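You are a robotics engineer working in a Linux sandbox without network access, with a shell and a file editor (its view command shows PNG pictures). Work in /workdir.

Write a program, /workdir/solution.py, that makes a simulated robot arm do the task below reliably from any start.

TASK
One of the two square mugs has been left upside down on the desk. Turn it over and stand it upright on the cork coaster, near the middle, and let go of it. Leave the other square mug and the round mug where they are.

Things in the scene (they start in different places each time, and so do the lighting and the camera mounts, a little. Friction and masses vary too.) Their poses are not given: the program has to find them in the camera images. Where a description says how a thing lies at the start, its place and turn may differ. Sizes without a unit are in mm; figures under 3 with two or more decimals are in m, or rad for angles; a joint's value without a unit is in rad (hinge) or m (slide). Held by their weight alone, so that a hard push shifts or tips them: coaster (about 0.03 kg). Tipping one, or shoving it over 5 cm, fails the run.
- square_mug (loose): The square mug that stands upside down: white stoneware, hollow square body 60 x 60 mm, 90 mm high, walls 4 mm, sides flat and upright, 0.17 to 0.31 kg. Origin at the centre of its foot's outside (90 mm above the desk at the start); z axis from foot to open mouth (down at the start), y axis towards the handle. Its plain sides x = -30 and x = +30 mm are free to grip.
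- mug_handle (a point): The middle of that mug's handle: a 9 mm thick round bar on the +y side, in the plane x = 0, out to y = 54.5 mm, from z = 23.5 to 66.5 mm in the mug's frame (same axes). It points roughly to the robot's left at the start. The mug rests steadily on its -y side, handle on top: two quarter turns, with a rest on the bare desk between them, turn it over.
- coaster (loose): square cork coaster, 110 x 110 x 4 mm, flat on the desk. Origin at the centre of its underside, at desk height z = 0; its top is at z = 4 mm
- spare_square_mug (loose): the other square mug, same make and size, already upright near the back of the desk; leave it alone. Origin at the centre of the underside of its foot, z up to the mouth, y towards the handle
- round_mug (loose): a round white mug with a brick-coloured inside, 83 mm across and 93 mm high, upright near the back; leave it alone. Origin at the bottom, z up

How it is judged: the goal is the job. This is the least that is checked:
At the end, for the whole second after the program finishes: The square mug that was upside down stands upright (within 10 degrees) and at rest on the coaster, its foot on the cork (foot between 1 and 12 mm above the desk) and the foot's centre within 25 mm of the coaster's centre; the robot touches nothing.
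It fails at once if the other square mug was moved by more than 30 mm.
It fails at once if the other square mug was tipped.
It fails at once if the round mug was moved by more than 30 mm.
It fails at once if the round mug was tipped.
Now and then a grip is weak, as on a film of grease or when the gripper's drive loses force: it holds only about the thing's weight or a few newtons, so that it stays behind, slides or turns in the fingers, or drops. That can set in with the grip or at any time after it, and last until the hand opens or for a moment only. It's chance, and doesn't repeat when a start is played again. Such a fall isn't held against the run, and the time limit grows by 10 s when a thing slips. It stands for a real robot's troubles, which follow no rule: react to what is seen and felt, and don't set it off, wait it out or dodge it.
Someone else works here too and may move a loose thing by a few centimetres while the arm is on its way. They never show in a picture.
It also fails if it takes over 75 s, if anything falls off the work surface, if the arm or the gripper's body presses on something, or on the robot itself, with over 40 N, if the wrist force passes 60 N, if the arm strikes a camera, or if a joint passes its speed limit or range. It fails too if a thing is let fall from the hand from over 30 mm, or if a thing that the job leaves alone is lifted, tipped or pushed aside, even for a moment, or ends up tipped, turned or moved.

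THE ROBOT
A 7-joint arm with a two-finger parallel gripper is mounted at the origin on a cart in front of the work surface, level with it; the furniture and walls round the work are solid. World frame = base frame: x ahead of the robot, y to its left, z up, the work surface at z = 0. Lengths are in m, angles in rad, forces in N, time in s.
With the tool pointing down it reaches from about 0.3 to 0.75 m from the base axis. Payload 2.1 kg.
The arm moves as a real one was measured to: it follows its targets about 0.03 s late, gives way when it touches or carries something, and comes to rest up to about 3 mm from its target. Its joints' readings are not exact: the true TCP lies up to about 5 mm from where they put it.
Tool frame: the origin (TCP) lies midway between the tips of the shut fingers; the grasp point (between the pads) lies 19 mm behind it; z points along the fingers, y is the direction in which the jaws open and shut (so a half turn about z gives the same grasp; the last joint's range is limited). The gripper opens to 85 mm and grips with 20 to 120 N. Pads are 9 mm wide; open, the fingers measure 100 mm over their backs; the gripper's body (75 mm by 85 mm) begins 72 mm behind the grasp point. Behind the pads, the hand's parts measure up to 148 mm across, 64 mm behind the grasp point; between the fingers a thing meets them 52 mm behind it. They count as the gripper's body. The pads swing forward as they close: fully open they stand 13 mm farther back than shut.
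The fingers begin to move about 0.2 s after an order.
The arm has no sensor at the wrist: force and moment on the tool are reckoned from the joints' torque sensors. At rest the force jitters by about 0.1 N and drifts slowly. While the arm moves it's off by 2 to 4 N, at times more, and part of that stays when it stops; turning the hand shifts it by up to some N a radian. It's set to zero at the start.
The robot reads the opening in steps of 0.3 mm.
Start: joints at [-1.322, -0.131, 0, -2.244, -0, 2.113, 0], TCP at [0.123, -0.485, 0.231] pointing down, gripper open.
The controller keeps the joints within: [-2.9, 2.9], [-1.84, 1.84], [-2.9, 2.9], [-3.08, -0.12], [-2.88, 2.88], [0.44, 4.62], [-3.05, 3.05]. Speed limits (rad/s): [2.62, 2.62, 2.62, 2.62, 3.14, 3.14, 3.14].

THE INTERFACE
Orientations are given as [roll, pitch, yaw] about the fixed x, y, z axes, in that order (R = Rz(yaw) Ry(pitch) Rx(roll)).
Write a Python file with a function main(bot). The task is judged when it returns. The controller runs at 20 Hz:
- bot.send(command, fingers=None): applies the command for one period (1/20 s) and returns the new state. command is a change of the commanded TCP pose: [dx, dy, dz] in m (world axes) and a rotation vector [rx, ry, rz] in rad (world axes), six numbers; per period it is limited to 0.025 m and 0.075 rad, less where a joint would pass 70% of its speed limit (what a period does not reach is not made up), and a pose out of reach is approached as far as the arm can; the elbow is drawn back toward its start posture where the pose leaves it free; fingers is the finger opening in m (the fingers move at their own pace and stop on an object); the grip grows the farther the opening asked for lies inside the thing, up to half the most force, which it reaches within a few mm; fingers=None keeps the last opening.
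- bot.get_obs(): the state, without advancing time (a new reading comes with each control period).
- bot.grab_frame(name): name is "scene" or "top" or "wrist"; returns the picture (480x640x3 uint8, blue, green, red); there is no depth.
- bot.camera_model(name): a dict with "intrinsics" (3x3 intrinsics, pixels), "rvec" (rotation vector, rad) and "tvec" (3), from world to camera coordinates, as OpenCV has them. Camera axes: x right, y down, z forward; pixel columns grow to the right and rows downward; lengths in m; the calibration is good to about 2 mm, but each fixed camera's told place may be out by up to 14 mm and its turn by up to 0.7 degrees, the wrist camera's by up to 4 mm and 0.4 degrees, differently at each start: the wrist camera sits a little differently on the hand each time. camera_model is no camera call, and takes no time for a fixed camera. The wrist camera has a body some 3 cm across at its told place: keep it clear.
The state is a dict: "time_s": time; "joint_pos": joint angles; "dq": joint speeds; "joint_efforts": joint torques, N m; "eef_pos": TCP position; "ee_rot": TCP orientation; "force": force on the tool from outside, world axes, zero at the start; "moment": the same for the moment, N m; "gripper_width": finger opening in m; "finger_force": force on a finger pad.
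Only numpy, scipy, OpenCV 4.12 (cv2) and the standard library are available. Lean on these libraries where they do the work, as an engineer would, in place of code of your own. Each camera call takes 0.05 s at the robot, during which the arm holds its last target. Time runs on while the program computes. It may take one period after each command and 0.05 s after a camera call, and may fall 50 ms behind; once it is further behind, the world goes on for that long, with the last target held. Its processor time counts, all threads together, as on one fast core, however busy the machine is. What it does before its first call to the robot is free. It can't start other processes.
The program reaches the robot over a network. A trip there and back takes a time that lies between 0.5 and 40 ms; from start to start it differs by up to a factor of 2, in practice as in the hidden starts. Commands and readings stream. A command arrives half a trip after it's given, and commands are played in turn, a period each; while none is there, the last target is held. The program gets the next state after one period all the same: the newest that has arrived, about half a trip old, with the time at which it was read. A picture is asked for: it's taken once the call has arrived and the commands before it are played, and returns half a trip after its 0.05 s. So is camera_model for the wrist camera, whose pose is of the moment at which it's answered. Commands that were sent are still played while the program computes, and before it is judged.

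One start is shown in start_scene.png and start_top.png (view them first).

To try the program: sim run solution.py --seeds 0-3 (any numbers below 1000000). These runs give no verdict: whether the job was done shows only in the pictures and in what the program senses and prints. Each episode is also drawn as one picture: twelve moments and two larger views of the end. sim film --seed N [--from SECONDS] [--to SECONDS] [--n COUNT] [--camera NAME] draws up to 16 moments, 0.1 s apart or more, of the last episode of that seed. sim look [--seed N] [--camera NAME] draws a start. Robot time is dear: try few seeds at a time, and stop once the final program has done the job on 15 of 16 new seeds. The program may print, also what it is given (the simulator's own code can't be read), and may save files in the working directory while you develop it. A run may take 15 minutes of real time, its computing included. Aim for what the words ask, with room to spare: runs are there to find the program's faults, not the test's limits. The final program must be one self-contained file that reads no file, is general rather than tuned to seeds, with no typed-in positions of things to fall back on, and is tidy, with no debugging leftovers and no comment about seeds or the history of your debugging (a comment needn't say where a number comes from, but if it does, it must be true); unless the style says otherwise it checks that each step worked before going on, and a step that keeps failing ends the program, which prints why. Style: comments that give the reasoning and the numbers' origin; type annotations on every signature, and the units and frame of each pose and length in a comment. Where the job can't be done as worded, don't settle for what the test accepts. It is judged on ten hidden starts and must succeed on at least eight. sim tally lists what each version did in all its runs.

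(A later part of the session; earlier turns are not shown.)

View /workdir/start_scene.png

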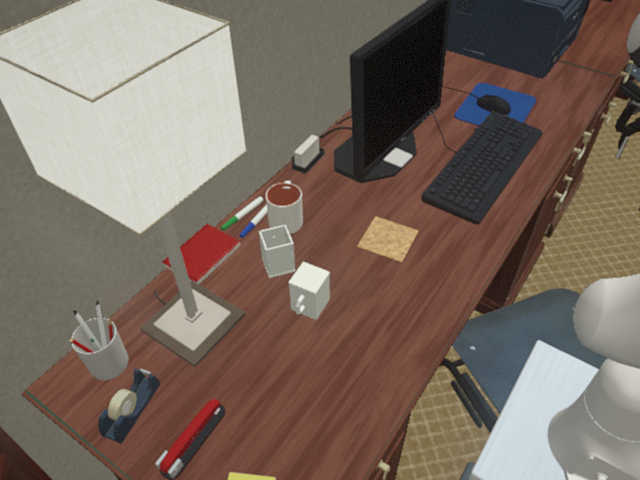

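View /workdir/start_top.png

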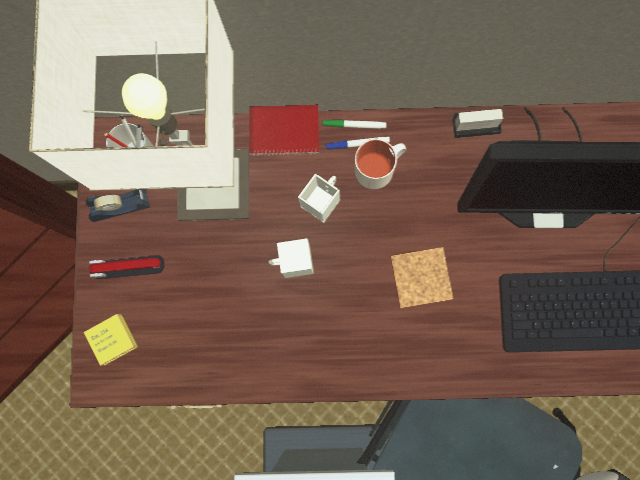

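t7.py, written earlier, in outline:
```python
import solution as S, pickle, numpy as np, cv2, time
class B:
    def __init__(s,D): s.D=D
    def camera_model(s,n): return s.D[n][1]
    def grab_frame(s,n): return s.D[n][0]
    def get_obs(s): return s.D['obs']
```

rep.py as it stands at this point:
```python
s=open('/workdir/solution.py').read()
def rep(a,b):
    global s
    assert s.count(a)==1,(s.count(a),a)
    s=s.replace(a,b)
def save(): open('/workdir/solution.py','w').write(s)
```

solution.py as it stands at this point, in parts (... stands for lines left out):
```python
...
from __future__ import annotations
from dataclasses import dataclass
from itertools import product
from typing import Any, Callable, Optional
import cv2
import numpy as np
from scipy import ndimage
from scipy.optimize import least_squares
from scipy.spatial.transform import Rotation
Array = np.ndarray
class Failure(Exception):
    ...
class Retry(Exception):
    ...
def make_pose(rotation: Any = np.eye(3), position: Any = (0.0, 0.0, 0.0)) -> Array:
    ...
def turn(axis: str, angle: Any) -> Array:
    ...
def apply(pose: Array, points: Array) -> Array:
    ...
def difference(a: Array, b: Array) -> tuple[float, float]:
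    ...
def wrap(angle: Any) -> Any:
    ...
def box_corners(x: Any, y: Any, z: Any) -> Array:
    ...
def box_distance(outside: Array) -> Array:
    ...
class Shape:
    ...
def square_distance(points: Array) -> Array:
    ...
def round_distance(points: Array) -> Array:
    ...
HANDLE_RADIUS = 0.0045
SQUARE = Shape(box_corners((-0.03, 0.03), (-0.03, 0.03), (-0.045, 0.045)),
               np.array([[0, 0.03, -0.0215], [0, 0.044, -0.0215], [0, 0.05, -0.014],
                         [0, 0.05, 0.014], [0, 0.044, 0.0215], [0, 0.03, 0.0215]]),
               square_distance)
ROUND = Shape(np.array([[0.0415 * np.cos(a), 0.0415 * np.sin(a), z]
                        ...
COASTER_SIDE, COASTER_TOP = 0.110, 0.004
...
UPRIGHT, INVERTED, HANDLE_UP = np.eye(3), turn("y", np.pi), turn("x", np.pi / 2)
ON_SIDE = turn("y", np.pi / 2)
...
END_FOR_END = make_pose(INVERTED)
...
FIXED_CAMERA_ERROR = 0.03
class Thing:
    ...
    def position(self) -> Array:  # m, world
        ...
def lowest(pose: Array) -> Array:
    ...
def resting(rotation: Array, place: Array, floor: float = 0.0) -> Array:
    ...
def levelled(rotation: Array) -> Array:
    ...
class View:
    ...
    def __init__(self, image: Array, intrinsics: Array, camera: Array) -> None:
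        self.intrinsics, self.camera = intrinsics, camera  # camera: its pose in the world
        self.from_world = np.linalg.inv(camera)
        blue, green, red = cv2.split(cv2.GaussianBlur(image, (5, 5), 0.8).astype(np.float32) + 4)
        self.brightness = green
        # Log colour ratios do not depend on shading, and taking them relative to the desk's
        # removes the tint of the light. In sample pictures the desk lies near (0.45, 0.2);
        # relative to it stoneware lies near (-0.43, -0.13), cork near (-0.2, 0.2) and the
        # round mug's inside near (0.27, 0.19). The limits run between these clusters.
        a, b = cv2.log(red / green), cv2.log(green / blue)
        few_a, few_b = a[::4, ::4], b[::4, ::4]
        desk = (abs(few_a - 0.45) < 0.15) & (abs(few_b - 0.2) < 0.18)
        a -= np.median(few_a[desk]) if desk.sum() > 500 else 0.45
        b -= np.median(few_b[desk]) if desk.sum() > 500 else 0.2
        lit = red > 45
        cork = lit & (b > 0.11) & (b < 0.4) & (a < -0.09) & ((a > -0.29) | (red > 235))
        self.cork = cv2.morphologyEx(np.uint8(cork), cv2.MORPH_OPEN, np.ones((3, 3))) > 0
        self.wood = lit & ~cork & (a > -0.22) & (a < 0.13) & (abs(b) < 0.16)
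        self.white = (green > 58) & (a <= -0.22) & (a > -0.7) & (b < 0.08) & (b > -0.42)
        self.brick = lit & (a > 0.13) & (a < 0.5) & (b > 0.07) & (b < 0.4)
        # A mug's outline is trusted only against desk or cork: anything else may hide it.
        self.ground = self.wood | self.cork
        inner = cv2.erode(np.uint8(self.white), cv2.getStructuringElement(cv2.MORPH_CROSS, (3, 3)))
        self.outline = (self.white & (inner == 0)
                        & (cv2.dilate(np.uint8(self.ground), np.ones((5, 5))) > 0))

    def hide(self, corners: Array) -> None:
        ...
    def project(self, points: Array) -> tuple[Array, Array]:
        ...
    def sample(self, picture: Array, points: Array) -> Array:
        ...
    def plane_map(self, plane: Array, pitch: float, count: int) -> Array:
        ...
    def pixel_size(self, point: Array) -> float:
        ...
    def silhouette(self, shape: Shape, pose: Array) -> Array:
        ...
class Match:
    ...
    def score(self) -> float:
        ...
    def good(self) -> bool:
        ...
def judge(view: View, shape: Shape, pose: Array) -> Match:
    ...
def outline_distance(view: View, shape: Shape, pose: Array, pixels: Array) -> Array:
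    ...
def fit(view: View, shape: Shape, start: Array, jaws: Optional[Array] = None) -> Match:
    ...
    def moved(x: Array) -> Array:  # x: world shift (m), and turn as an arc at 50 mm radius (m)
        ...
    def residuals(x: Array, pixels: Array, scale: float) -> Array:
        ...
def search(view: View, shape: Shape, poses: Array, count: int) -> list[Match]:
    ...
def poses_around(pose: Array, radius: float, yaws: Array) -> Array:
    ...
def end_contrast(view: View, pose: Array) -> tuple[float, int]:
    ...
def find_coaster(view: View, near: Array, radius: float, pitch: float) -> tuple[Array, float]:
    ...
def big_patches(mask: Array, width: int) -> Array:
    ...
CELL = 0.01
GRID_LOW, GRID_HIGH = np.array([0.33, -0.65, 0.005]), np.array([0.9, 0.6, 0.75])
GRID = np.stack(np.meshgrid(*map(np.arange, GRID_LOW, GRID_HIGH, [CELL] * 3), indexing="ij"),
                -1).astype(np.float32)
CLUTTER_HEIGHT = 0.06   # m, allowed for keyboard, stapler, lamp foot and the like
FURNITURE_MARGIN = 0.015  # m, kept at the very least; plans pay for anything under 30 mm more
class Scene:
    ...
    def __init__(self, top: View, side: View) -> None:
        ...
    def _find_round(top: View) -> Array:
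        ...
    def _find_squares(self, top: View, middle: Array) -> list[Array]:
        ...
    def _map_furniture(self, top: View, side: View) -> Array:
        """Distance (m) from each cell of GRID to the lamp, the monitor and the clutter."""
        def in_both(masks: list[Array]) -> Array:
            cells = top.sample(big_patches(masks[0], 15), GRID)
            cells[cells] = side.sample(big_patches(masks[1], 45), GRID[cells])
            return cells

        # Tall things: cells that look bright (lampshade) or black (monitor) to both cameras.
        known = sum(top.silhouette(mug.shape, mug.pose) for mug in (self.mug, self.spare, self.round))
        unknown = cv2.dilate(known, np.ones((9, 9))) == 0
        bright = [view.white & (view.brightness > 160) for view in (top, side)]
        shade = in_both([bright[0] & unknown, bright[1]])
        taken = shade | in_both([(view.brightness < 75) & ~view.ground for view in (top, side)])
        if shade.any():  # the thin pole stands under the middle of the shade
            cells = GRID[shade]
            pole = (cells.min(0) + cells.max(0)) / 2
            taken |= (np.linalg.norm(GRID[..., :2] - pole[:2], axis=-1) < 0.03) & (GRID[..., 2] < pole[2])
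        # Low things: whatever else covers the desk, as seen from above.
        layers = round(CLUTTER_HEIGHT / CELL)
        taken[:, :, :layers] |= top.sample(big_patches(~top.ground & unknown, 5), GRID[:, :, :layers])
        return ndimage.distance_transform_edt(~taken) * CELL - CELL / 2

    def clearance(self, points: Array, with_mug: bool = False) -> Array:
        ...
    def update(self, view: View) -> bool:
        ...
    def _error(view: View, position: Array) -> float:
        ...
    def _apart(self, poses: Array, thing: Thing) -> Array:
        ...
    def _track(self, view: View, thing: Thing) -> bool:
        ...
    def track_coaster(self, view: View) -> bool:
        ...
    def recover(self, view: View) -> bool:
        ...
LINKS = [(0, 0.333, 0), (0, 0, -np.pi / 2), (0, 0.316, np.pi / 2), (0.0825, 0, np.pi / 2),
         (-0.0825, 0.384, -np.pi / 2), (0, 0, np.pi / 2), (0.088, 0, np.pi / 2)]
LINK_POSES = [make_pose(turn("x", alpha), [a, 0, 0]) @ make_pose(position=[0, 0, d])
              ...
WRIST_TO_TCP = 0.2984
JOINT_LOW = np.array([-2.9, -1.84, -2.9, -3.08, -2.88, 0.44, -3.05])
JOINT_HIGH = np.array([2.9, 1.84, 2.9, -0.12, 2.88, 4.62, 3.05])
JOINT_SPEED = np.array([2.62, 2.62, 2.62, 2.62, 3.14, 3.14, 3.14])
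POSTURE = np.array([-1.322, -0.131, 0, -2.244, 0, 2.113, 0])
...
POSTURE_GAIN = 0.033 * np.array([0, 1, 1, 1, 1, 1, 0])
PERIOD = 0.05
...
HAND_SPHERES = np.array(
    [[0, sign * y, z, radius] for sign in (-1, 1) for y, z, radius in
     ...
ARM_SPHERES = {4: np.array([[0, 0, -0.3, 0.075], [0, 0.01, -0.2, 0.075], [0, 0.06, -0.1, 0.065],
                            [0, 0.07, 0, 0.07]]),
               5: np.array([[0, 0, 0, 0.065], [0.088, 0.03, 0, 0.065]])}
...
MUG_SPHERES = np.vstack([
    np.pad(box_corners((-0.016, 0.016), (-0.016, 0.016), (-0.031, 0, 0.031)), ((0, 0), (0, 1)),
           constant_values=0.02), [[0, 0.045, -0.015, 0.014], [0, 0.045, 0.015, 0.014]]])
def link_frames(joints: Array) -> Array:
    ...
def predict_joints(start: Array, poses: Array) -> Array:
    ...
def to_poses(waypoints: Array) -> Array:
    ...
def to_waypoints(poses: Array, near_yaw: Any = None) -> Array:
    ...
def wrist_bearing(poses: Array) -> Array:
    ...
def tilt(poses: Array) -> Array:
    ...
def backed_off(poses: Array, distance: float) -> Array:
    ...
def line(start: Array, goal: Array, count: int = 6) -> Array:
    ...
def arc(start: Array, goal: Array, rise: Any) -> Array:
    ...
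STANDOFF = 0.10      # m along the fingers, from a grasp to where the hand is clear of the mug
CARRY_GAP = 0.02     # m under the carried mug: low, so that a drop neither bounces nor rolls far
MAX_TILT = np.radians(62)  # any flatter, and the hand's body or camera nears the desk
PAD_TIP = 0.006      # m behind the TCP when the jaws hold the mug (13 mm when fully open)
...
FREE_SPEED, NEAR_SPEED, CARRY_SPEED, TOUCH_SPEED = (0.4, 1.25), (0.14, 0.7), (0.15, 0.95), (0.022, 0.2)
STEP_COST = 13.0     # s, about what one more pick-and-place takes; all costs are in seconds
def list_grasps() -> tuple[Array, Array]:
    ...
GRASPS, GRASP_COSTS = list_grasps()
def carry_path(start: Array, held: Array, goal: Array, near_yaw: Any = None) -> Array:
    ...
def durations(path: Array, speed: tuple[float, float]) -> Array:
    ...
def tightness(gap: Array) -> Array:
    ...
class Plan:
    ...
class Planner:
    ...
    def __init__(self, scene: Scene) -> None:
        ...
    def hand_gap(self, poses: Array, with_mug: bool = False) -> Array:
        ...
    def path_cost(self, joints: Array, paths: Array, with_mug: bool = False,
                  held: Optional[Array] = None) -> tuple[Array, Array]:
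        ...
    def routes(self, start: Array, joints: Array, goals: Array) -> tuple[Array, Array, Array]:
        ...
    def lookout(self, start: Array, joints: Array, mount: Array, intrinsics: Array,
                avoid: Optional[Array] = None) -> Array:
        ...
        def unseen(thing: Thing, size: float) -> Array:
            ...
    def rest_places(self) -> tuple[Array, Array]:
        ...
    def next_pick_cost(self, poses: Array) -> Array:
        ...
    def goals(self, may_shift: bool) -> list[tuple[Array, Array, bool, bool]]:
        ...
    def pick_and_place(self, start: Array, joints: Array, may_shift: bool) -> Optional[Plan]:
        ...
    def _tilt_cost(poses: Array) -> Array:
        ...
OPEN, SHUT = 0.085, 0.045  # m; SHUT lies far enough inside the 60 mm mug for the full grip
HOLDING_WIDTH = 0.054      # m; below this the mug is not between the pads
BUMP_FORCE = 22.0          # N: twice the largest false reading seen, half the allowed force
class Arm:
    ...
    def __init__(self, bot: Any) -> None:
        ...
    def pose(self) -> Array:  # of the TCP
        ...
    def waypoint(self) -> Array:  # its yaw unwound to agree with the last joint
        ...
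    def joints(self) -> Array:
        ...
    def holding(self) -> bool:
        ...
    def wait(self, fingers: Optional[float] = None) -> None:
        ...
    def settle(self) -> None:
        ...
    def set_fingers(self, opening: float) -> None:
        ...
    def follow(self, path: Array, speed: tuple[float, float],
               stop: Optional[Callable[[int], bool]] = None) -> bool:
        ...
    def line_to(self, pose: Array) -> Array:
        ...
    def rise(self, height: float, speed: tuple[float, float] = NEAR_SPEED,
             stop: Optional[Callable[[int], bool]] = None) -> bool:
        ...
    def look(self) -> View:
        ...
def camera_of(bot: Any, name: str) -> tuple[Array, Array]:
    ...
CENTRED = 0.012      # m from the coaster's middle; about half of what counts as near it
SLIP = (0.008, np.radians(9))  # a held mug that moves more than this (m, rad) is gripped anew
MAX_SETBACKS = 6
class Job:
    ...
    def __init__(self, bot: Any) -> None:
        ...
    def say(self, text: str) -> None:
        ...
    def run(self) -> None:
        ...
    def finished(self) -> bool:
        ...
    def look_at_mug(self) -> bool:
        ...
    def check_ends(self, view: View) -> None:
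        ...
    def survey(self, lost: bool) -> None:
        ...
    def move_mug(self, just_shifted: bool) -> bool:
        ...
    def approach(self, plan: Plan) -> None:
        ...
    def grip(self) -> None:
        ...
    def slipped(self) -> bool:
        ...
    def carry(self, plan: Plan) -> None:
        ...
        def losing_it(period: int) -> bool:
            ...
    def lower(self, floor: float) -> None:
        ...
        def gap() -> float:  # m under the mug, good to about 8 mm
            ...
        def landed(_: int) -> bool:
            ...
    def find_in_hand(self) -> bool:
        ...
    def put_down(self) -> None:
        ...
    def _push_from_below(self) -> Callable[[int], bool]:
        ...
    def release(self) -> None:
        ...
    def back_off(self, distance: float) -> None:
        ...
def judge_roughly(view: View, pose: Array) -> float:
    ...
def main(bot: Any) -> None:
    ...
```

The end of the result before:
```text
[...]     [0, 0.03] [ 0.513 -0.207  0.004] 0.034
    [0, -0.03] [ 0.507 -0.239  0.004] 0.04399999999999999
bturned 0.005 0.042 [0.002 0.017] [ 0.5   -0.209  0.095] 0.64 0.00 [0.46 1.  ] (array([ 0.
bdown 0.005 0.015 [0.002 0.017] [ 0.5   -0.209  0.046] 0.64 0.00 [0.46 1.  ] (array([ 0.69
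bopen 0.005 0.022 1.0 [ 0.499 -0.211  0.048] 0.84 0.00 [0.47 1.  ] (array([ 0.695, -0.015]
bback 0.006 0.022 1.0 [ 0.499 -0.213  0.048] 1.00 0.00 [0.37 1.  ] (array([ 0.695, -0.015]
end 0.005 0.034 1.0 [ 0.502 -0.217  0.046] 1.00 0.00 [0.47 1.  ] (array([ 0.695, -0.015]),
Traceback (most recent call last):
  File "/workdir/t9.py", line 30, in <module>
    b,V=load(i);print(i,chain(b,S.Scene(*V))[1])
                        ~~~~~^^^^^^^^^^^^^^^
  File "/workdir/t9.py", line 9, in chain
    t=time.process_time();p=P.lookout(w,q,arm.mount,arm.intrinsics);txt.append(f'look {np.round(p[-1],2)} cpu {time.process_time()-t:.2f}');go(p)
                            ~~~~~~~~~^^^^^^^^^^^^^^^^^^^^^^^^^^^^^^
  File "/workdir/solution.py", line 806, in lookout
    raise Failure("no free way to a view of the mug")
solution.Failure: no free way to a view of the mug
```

```bash
cd /workdir; wc solution.py; OMP_NUM_THREADS=1 python3 -c "
from t7 import *
b,V=load(0);sc=S.Scene(*V);arm=S.Arm(b);P=S.Planner(sc);w=arm.waypoint;print(w)
p=S.arc(w,np.array([[.5,0,.25,np.pi,0,1.]]),np.array([0.]))
T=S.to_poses(p);q=S.predict_joints(arm.joints,T);print(q);print(P.hand_gap(T,True));print(P.path_cost(arm.joints,p,True))
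F=S.link_frames(q[0])
for l,s in S.ARM_SPHERES.items(): print(sc.clearance(S.apply(F[:,l],s[:,:3]))-s[:,3])
"
```

```text
 1267  8227 66308 solution.py
[ 0.123 -0.484  0.231  3.142  0.001 -1.322]
[[[-1.322 -0.132  0.    -2.246 -0.     2.113  0.   ]
  [-1.288 -0.196  0.025 -2.313  0.005  2.115 -0.081]
  [-1.247 -0.257  0.048 -2.371  0.014  2.114 -0.159]
  [-1.2   -0.312  0.069 -2.422  0.024  2.109 -0.234]
  [-1.146 -0.361  0.089 -2.464  0.036  2.103 -0.305]
  [-1.086 -0.403  0.109 -2.497  0.049  2.095 -0.371]
  [-1.022 -0.437  0.128 -2.522  0.062  2.087 -0.434]
  [-0.954 -0.461  0.147 -2.537  0.074  2.079 -0.492]
  [-0.883 -0.474  0.165 -2.544  0.085  2.073 -0.548]
  [-0.811 -0.477  0.183 -2.542  0.095  2.069 -0.601]
  [-0.739 -0.468  0.2   -2.531  0.102  2.068 -0.653]
  [-0.668 -0.449  0.216 -2.51   0.106  2.068 -0.704]
  [-0.599 -0.42   0.231 -2.482  0.106  2.069 -0.755]
  [-0.533 -0.381  0.246 -2.444  0.103  2.071 -0.808]
  [-0.471 -0.334  0.259 -2.399  0.096  2.072 -0.862]
  [-0.412 -0.281  0.272 -2.345  0.085  2.072 -0.919]
  [-0.357 -0.221  0.283 -2.283  0.07   2.07  -0.978]
  [-0.305 -0.156  0.294 -2.213  0.051  2.063 -1.039]]]
[[ 0.128  0.108  0.087  0.066  0.046  0.027 -0.003 -0.03  -0.049 -0.059 -0.057 -0.053 -0.031 -0.027 -0.006  0.023  0.055  0.064]]
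(array([inf]), array([[-0.305, -0.156,  0.294, -2.213,  0.051,  2.063, -1.039]]))
[[ 0.21   0.179  0.115  0.092]
 [ 0.205  0.171  0.101  0.075]
 [ 0.201  0.159  0.089  0.05 ]
 [ 0.198  0.15   0.079  0.029]
 [ 0.198  0.143  0.071  0.013]
 [ 0.199  0.137  0.058 -0.   ]
 [ 0.201  0.131  0.049 -0.007]
 [ 0.203  0.126  0.041 -0.028]
 [ 0.205  0.121  0.033 -0.042]
 [ 0.205  0.117  0.025 -0.053]
 [ 0.203  0.111  0.022 -0.059]
 [ 0.198  0.105  0.021 -0.049]
 [ 0.191  0.097  0.023 -0.031]
 [ 0.182  0.088  0.028 -0.008]
 [ 0.17   0.079  0.036  0.017]
 [ 0.157  0.069  0.046  0.043]
 [ 0.142  0.06   0.058  0.069]
 [ 0.127  0.052  0.072  0.087]]
[[ 0.161  0.158]
 [ 0.143  0.134]
 [ 0.124  0.112]
 [ 0.102  0.089]
 [ 0.081  0.068]
 [ 0.063  0.037]
 [ 0.046  0.004]
 [ 0.032 -0.026]
 [ 0.017 -0.05 ]
 [-0.005 -0.069]
 [-0.023 -0.042]
 [-0.04  -0.051]
 [-0.056 -0.036]
 [-0.058 -0.014]
 [-0.041  0.01 ]
 [-0.016  0.039]
 [ 0.012  0.07 ]
 [ 0.042  0.064]]
```

```bash
cd /workdir; python3 - <<'E'
from rep import *
rep('''        self.brick = lit''','''        self.black = (green < 75) & (a <= -0.22)
        self.brick = lit''')
rep('''        def in_both(masks: list[Array]) -> Array:
            cells = top.sample(big_patches(masks[0], 15), GRID)
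            cells[cells] = side.sample(big_patches(masks[1], 45), GRID[cells])
            return cells
''','''        def in_both(from_top: Array, from_side: Array) -> Array:
            cells = top.sample(from_top, GRID)
            cells[cells] = side.sample(big_patches(from_side, 45), GRID[cells])
            return cells
''')
rep('''        shade = in_both([bright[0] & unknown, bright[1]])
        taken = shade | in_both([(view.brightness < 75) & ~view.ground for view in (top, side)])
''','''        shade = in_both(big_patches(bright[0] & unknown, 15), bright[1])
        # The keyboard is dark too, but flat: the monitor is the patch with the blackest spot.
        patches = ndimage.label(big_patches(cv2.medianBlur(np.uint8(top.black), 7), 15))[0]
        blackness = top.sample((patches > 0) / cv2.blur(top.brightness, (21, 21)), GRID[:, :, 0])
        monitor = patches == top.sample(patches, GRID[:, :, 0]).flat[np.argmax(blackness)]
        taken = shade | in_both(monitor & (patches > 0), (side.brightness < 75) & ~side.ground)
''')
save()
E
cat > t10.py <<'E'
from t7 import *
from scipy import ndimage
b,V=load(0)
for i in [1,2,3]+list(range(6,26)):
    top=S.View(cv2.imread(f'pics/look_{i}.png'),V[0].intrinsics,V[0].camera)
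    p=ndimage.label(S.big_patches(cv2.medianBlur(np.uint8(top.black),7),15))[0];g=top.sample(p,S.GRID[:,:,0]);br=top.sample(cv2.blur(top.brightness,(21,21)),S.GRID[:,:,0])
    sc=S.Scene.__new__(S.Scene);sc.round=S.Thing(sc._find_round(top),S.ROUND);m=sc._find_squares(top,np.array([.57,0,.004]));c=S.find_coaster(top,S.make_pose(position=[.57,0,.004]),.36,.004)
    print(i,sorted((int(br[g==k].min()),int((p==k).sum()),S.GRID[:,:,0][g==k].mean(0)[:2].round(2).tolist()) for k in np.unique(g) if k)[:3],[(round(S.judge(top,S.SQUARE,x).score,2),round(S.end_contrast(top,x)[0],2)) for x in m],round(c[1],3))
E
python3 t10.py; OMP_NUM_THREADS=1 python3 t9.py
```

```text
1 [(18, 12422, [0.7699999809265137, -0.49000000953674316]), (52, 10965, [0.5, -0.5099999904632568])] [(1.0, 0.53), (0.98, 0.0)] 0.006
2 [(18, 12185, [0.7699999809265137, -0.49000000953674316]), (53, 10577, [0.5, -0.5099999904632568])] [(0.96, 0.56), (0.93, 0.0)] 0.007
3 [(18, 11960, [0.7599999904632568, -0.5]), (49, 10391, [0.49000000953674316, -0.5199999809265137]), (67, 320, [0.6899999976158142, 0.36000001430511475])] [(1.0, 0.0), (0.98, 0.57)] 0.007
6 [(18, 12418, [0.7300000190734863, -0.49000000953674316]), (53, 10903, [0.46000000834465027, -0.5099999904632568])] [(1.0, 0.0), (1.0, 0.54)] 0.004
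7 [(18, 12203, [0.75, -0.49000000953674316]), (53, 10703, [0.47999998927116394, -0.5099999904632568])] [(1.0, 0.53), (0.96, 0.01)] 0.006
8 [(20, 10442, [0.75, -0.5099999904632568]), (54, 10988, [0.47999998927116394, -0.5099999904632568])] [(0.98, 0.52), (0.98, 0.0)] 0.006
9 [(18, 12835, [0.7699999809265137, -0.47999998927116394]), (53, 11462, [0.49000000953674316, -0.5])] [(1.0, 0.0), (1.0, 0.54)] 0.006
10 [(18, 12345, [0.75, -0.49000000953674316]), (53, 10844, [0.47999998927116394, -0.5099999904632568])] [(1.0, 0.0), (0.98, 0.51)] 0.006
11 [(18, 11698, [0.7400000095367432, -0.5]), (52, 10154, [0.4699999988079071, -0.5199999809265137])] [(1.0, 0.0), (0.98, 0.52)] 0.005
12 [(18, 12819, [0.7599999904632568, -0.47999998927116394]), (52, 11384, [0.49000000953674316, -0.5])] [(1.0, 0.0), (0.61, 0.4)] 0.007
13 [(18, 11961, [0.7200000286102295, -0.5]), (52, 10539, [0.44999998807907104, -0.5099999904632568])] [(1.0, 0.0), (1.0, 0.52)] 0.005
14 [(18, 12259, [0.7300000190734863, -0.49000000953674316]), (52, 11208, [0.46000000834465027, -0.5])] [(0.93, 0.5), (0.92, 0.01)] 0.004
15 [(21, 180, [0.7599999904632568, -0.6499999761581421]), (21, 9390, [0.7799999713897705, -0.5099999904632568]), (52, 10235, [0.5, -0.5199999809265137])] [(1.0, 0.0), (1.0, 0.47)] 0.0
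16 [(19, 12370, [0.7400000095367432, -0.49000000953674316]), (52, 10492, [0.4699999988079071, -0.5199999809265137])] [(1.0, 0.0), (1.0, 0.38)] 0.004
17 [(19, 10632, [0.7599999904632568, -0.5199999809265137]), (52, 10305, [0.47999998927116394, -0.5199999809265137])] [(1.0, 0.0), (1.0, 0.55)] 0.003
18 [(18, 11938, [0.75, -0.5]), (52, 10447, [0.47999998927116394, -0.5099999904632568])] [(1.0, 0.01), (0.55, 0.56)] 0.009
19 [(22, 9920, [0.7699999809265137, -0.5199999809265137]), (52, 10362, [0.5, -0.5199999809265137])] [(0.99, 0.0), (0.91, 0.53)] 0.004
20 [(18, 11974, [0.75, -0.5]), (50, 10287, [0.47999998927116394, -0.5199999809265137])] [(1.0, 0.0), (0.96, 0.5)] 0.007
21 [(18, 12370, [0.75, -0.49000000953674316]), (52, 10787, [0.47999998927116394, -0.5099999904632568])] [(1.0, 0.01), (0.97, 0.5)] 0.005
22 [(18, 9651, [0.7599999904632568, -0.5]), (45, 11109, [0.49000000953674316, -0.5])] [(1.0, 0.02), (0.98, 0.39)] 0.005
23 [(17, 12188, [0.7099999785423279, -0.49000000953674316]), (52, 11300, [0.4399999976158142, -0.5])] [(1.0, 0.01), (0.94, 0.57)] 0.006
24 [(18, 11683, [0.7200000286102295, -0.49000000953674316]), (53, 10644, [0.44999998807907104, -0.5099999904632568])] [(1.0, 0.01), (1.0, 0.54)] 0.006
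25 [(18, 12635, [0.7400000095367432, -0.47999998927116394]), (52, 11617, [0.4699999988079071, -0.5]), (66, 256, [0.75, 0.4000000059604645])] [(0.95, 0.48), (0.75, 0.01)] 0.006
0 look [ 0.56 -0.01  0.34  3.14 -0.26 -0.  ] cpu 0.04 1 1 1 1
  shift cost 29.0 cpu 0.13 pick [ 0.55  0.   -0.26  1.14] place [ 0.51  0.04 -0.26  1.49] gaps 0.068 0.076 jaw 0 tcp [-0.     0.002  0.008] q7 -1.6 -1.9
  turn cost 19.1 cpu 0.12 pick [ 0.51  0.04 -0.79 -1.65] place [ 0.43 -0.04  0.79 -1.92] gaps 0.051 0.067 jaw 0 tcp [-0.    -0.005  0.005] q7 1.9 0.4
  coaster cost 4.0 cpu 0.08 pick [ 0.43 -0.04 -0.79 -1.92] place [ 0.56 -0.16  0.79 -2.88] gaps 0.067 0.111 jaw 0 tcp [-0.    -0.005 -0.005] q7 2.0 0.9
  end look [ 0.43 -0.18  0.28  3.14  0.52 -2.62]
1 look [ 0.45  0.07  0.33  3.14 -0.26 -0.  ] cpu 0.04 1 1 0 1
  turn cost 19.0 cpu 0.11 pick [ 0.48  0.18 -0.79 -1.11] place [ 0.43  0.    0.79 -1.57] gaps 0.026 0.067 jaw 0 tcp [-0.    -0.005  0.005] q7 1.8 0.3
  coaster cost 4.3 cpu 0.08 pick [ 0.43 -0.   -0.79 -1.57] place [ 0.51 -0.21  0.79 -2.88] gaps 0.067 0.053 jaw 0 tcp [-0.    -0.005 -0.005] q7 2.0 0.8
  end look [ 0.38 -0.22  0.28  3.14  0.52 -2.62]
2 look [ 0.56 -0.05  0.34  3.14 -0.26 -1.05] cpu 0.04 1 1 1 1
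  shift cost 33.5 cpu 0.13 pick [ 0.6  -0.07  0.   -2.07] place [ 0.55 -0.04  0.   -1.37] gaps 0.025 0.055 jaw 0 tcp [ 0.    -0.    -0.005] q7 2.0 1.3
  turn cost 28.8 cpu 0.12 pick [ 0.55 -0.04 -0.79 -1.37] place [ 0.43  0.    0.79 -1.57] gaps 0.055 0.067 jaw 0 tcp [-0.    -0.005  0.005] q7 2.4 0.5
  coaster cost 3.6 cpu 0.08 pick [ 0.43 -0.   -0.79 -1.57] place [ 0.42 -0.17  0.79 -1.57] gaps 0.067 0.064 jaw 0 tcp [-0.    -0.005 -0.005] q7 2.7 0.4
  end look [ 0.4  -0.29  0.3   3.14  0.26 -1.57]
3 look [ 0.45 -0.13  0.33  3.14 -0.26 -1.05] cpu 0.04 1 1 1 1
  turn cost 21.1 cpu 0.12 pick [ 0.5  -0.13 -1.05 -1.86] place [ 0.43 -0.04  0.52 -1.92] gaps 0.065 0.074 jaw 0 tcp [-0.    -0.005  0.003] q7 2.6 0.8
  coaster cost 3.5 cpu 0.08 pick [ 0.43 -0.04 -0.79 -1.92] place [ 0.43 -0.24  0.79 -1.83] gaps 0.067 0.035 jaw 0 tcp [-0.    -0.005 -0.005] q7 2.7 0.5
  end look [ 0.41 -0.36  0.31  3.14  0.26 -1.57]
4 look [ 0.46 -0.12  0.32  3.14 -0.26 -1.05] cpu 0.04 1 1 1 1
  shift cost 30.0 cpu 0.13 pick [ 0.52 -0.06 -0.26  0.51] place [ 0.47 -0.04 -0.26  1.56] gaps 0.111 0.111 jaw 0 tcp [-0.     0.002  0.008] q7 -1.2 -2.1
  turn cost 17.4 cpu 0.12 pick [ 0.47 -0.04  0.79  1.56] place [ 0.43 -0.04 -0.79  1.57] gaps 0.098 0.067 jaw 0 tcp [-0.    -0.005  0.005] q7 -0.6 -2.6
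  coaster cost 3.7 cpu 0.09 pick [ 0.43 -0.04  0.79  1.57] place [ 0.47 -0.21 -0.79  1.05] gaps 0.067 0.029 jaw 0 tcp [-0.    -0.005 -0.005] q7 -0.5 -2.5
  end look [ 0.46 -0.16  0.32  3.14  0.    2.09]
5 look [ 0.42  0.    0.33  3.14 -0.26 -0.52] cpu 0.04 1 1 0 1
  turn cost 27.6 cpu 0.11 pick [ 0.47  0.07 -0.52 -1.85] place [ 0.43 -0.04  1.05 -1.92] gaps 0.035 0.064 jaw 0 tcp [-0.    -0.003  0.005] q7 2.6 0.4
  coaster cost 5.9 cpu 0.09 pick [ 0.43 -0.04 -0.79 -1.92] place [ 0.44 -0.21  0.79 -1.83] gaps 0.033 0.038 jaw 0 tcp [-0.    -0.005 -0.005] q7 2.7 0.5
  end look [ 0.41 -0.34  0.3   3.14  0.26 -1.57]
6 look [ 0.48 -0.08  0.33  3.14 -0.26 -1.05] cpu 0.04 1 1 1 1
  turn cost 17.6 cpu 0.14 pick [ 0.51 -0.06 -0.79 -1.68] place [ 0.43 -0.08  0.79 -1.57] gaps 0.067 0.067 jaw 0 tcp [-0.    -0.005  0.005] q7 2.5 0.5
  coaster cost 4.5 cpu 0.09 pick [ 0.43 -0.08 -0.79 -1.57] place [ 0.52 -0.26  0.79 -3.14] gaps 0.067 0.033 jaw 0 tcp [-0.    -0.005 -0.005] q7 2.6 0.6
  end look [ 0.43 -0.35  0.32  3.14  0.26 -2.09]
7 look [ 0.45 -0.14  0.33  3.14 -0.26 -1.05] cpu 0.06 1 1 1 1
  turn cost 19.7 cpu 0.16 pick [ 0.48 -0.12 -1.05 -1.91] place [ 0.43 -0.12  0.52 -1.92] gaps 0.057 0.074 jaw 0 tcp [-0.    -0.005  0.003] q7 2.6 0.8
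  coaster cost 4.2 cpu 0.10 pick [ 0.43 -0.12 -0.79 -1.92] place [ 0.5  -0.3   0.79 -3.14] gaps 0.067 0.027 jaw 0 tcp [-0.    -0.005 -0.005] q7 2.6 0.7
  end look [ 0.41 -0.39  0.31  3.14  0.26 -2.09]
8 look [ 0.47  0.02  0.34  3.14 -0.26  0.52] cpu 0.05 1 1 1 1
  shift cost 30.4 cpu 0.23 pick [ 0.45  0.04 -0.79  1.5 ] place [ 0.43 -0.04 -0.79  1.5 ] gaps 0.025 0.097 jaw 0 tcp [-0.     0.005  0.005] q7 -2.6 -2.6
  turn cost 17.9 cpu 0.15 pick [ 0.43 -0.04  0.79  1.5 ] place [ 0.43 -0.04 -0.79  1.57] gaps 0.037 0.067 jaw 0 tcp [-0.    -0.005  0.005] q7 -0.5 -2.7
  coaster cost 3.7 cpu 0.11 pick [ 0.43 -0.04  0.79  1.57] place [ 0.54 -0.18 -0.79  1.05] gaps 0.033 0.050 jaw 0 tcp [-0.    -0.005 -0.005] q7 -0.5 -2.4
  end look [ 0.53 -0.14  0.35  3.14 -0.26  0.52]
9 look [ 0.59 -0.02  0.33  3.14 -0.26 -0.52] cpu 0.05 1 1 1 1
  shift cost 52.0 cpu 0.16 pick [ 0.64  0.05 -0.52  1.3 ] place [ 0.55  0.03 -0.52  1.65] gaps 0.017 0.096 jaw 0 tcp [ 0.    -0.007 -0.012] q7 -1.9 -2.2
  turn cost 25.5 cpu 0.14 pick [ 0.55  0.04 -0.79 -1.49] place [ 0.47 -0.12  0.79  1.22] gaps 0.039 0.067 jaw 0 tcp [-0.    -0.005  0.005] q7 1.7 -1.2
  coaster cost 19.5 cpu 0.24 pick [ 0.47 -0.12 -0.52  1.22] place [ 0.57 -0.28  1.05  1.57] gaps 0.074 0.046 jaw 0 tcp [-0.    -0.005 -0.003] q7 -2.6 -1.6
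  end look [ 0.53 -0.16  0.32  3.14  0.26  2.09]
[0.039 0.033 0.048 0.025 0.082 0.047 0.082] [0.013 0.01  0.013 0.008 0.017 0.012 0.02 ]
```

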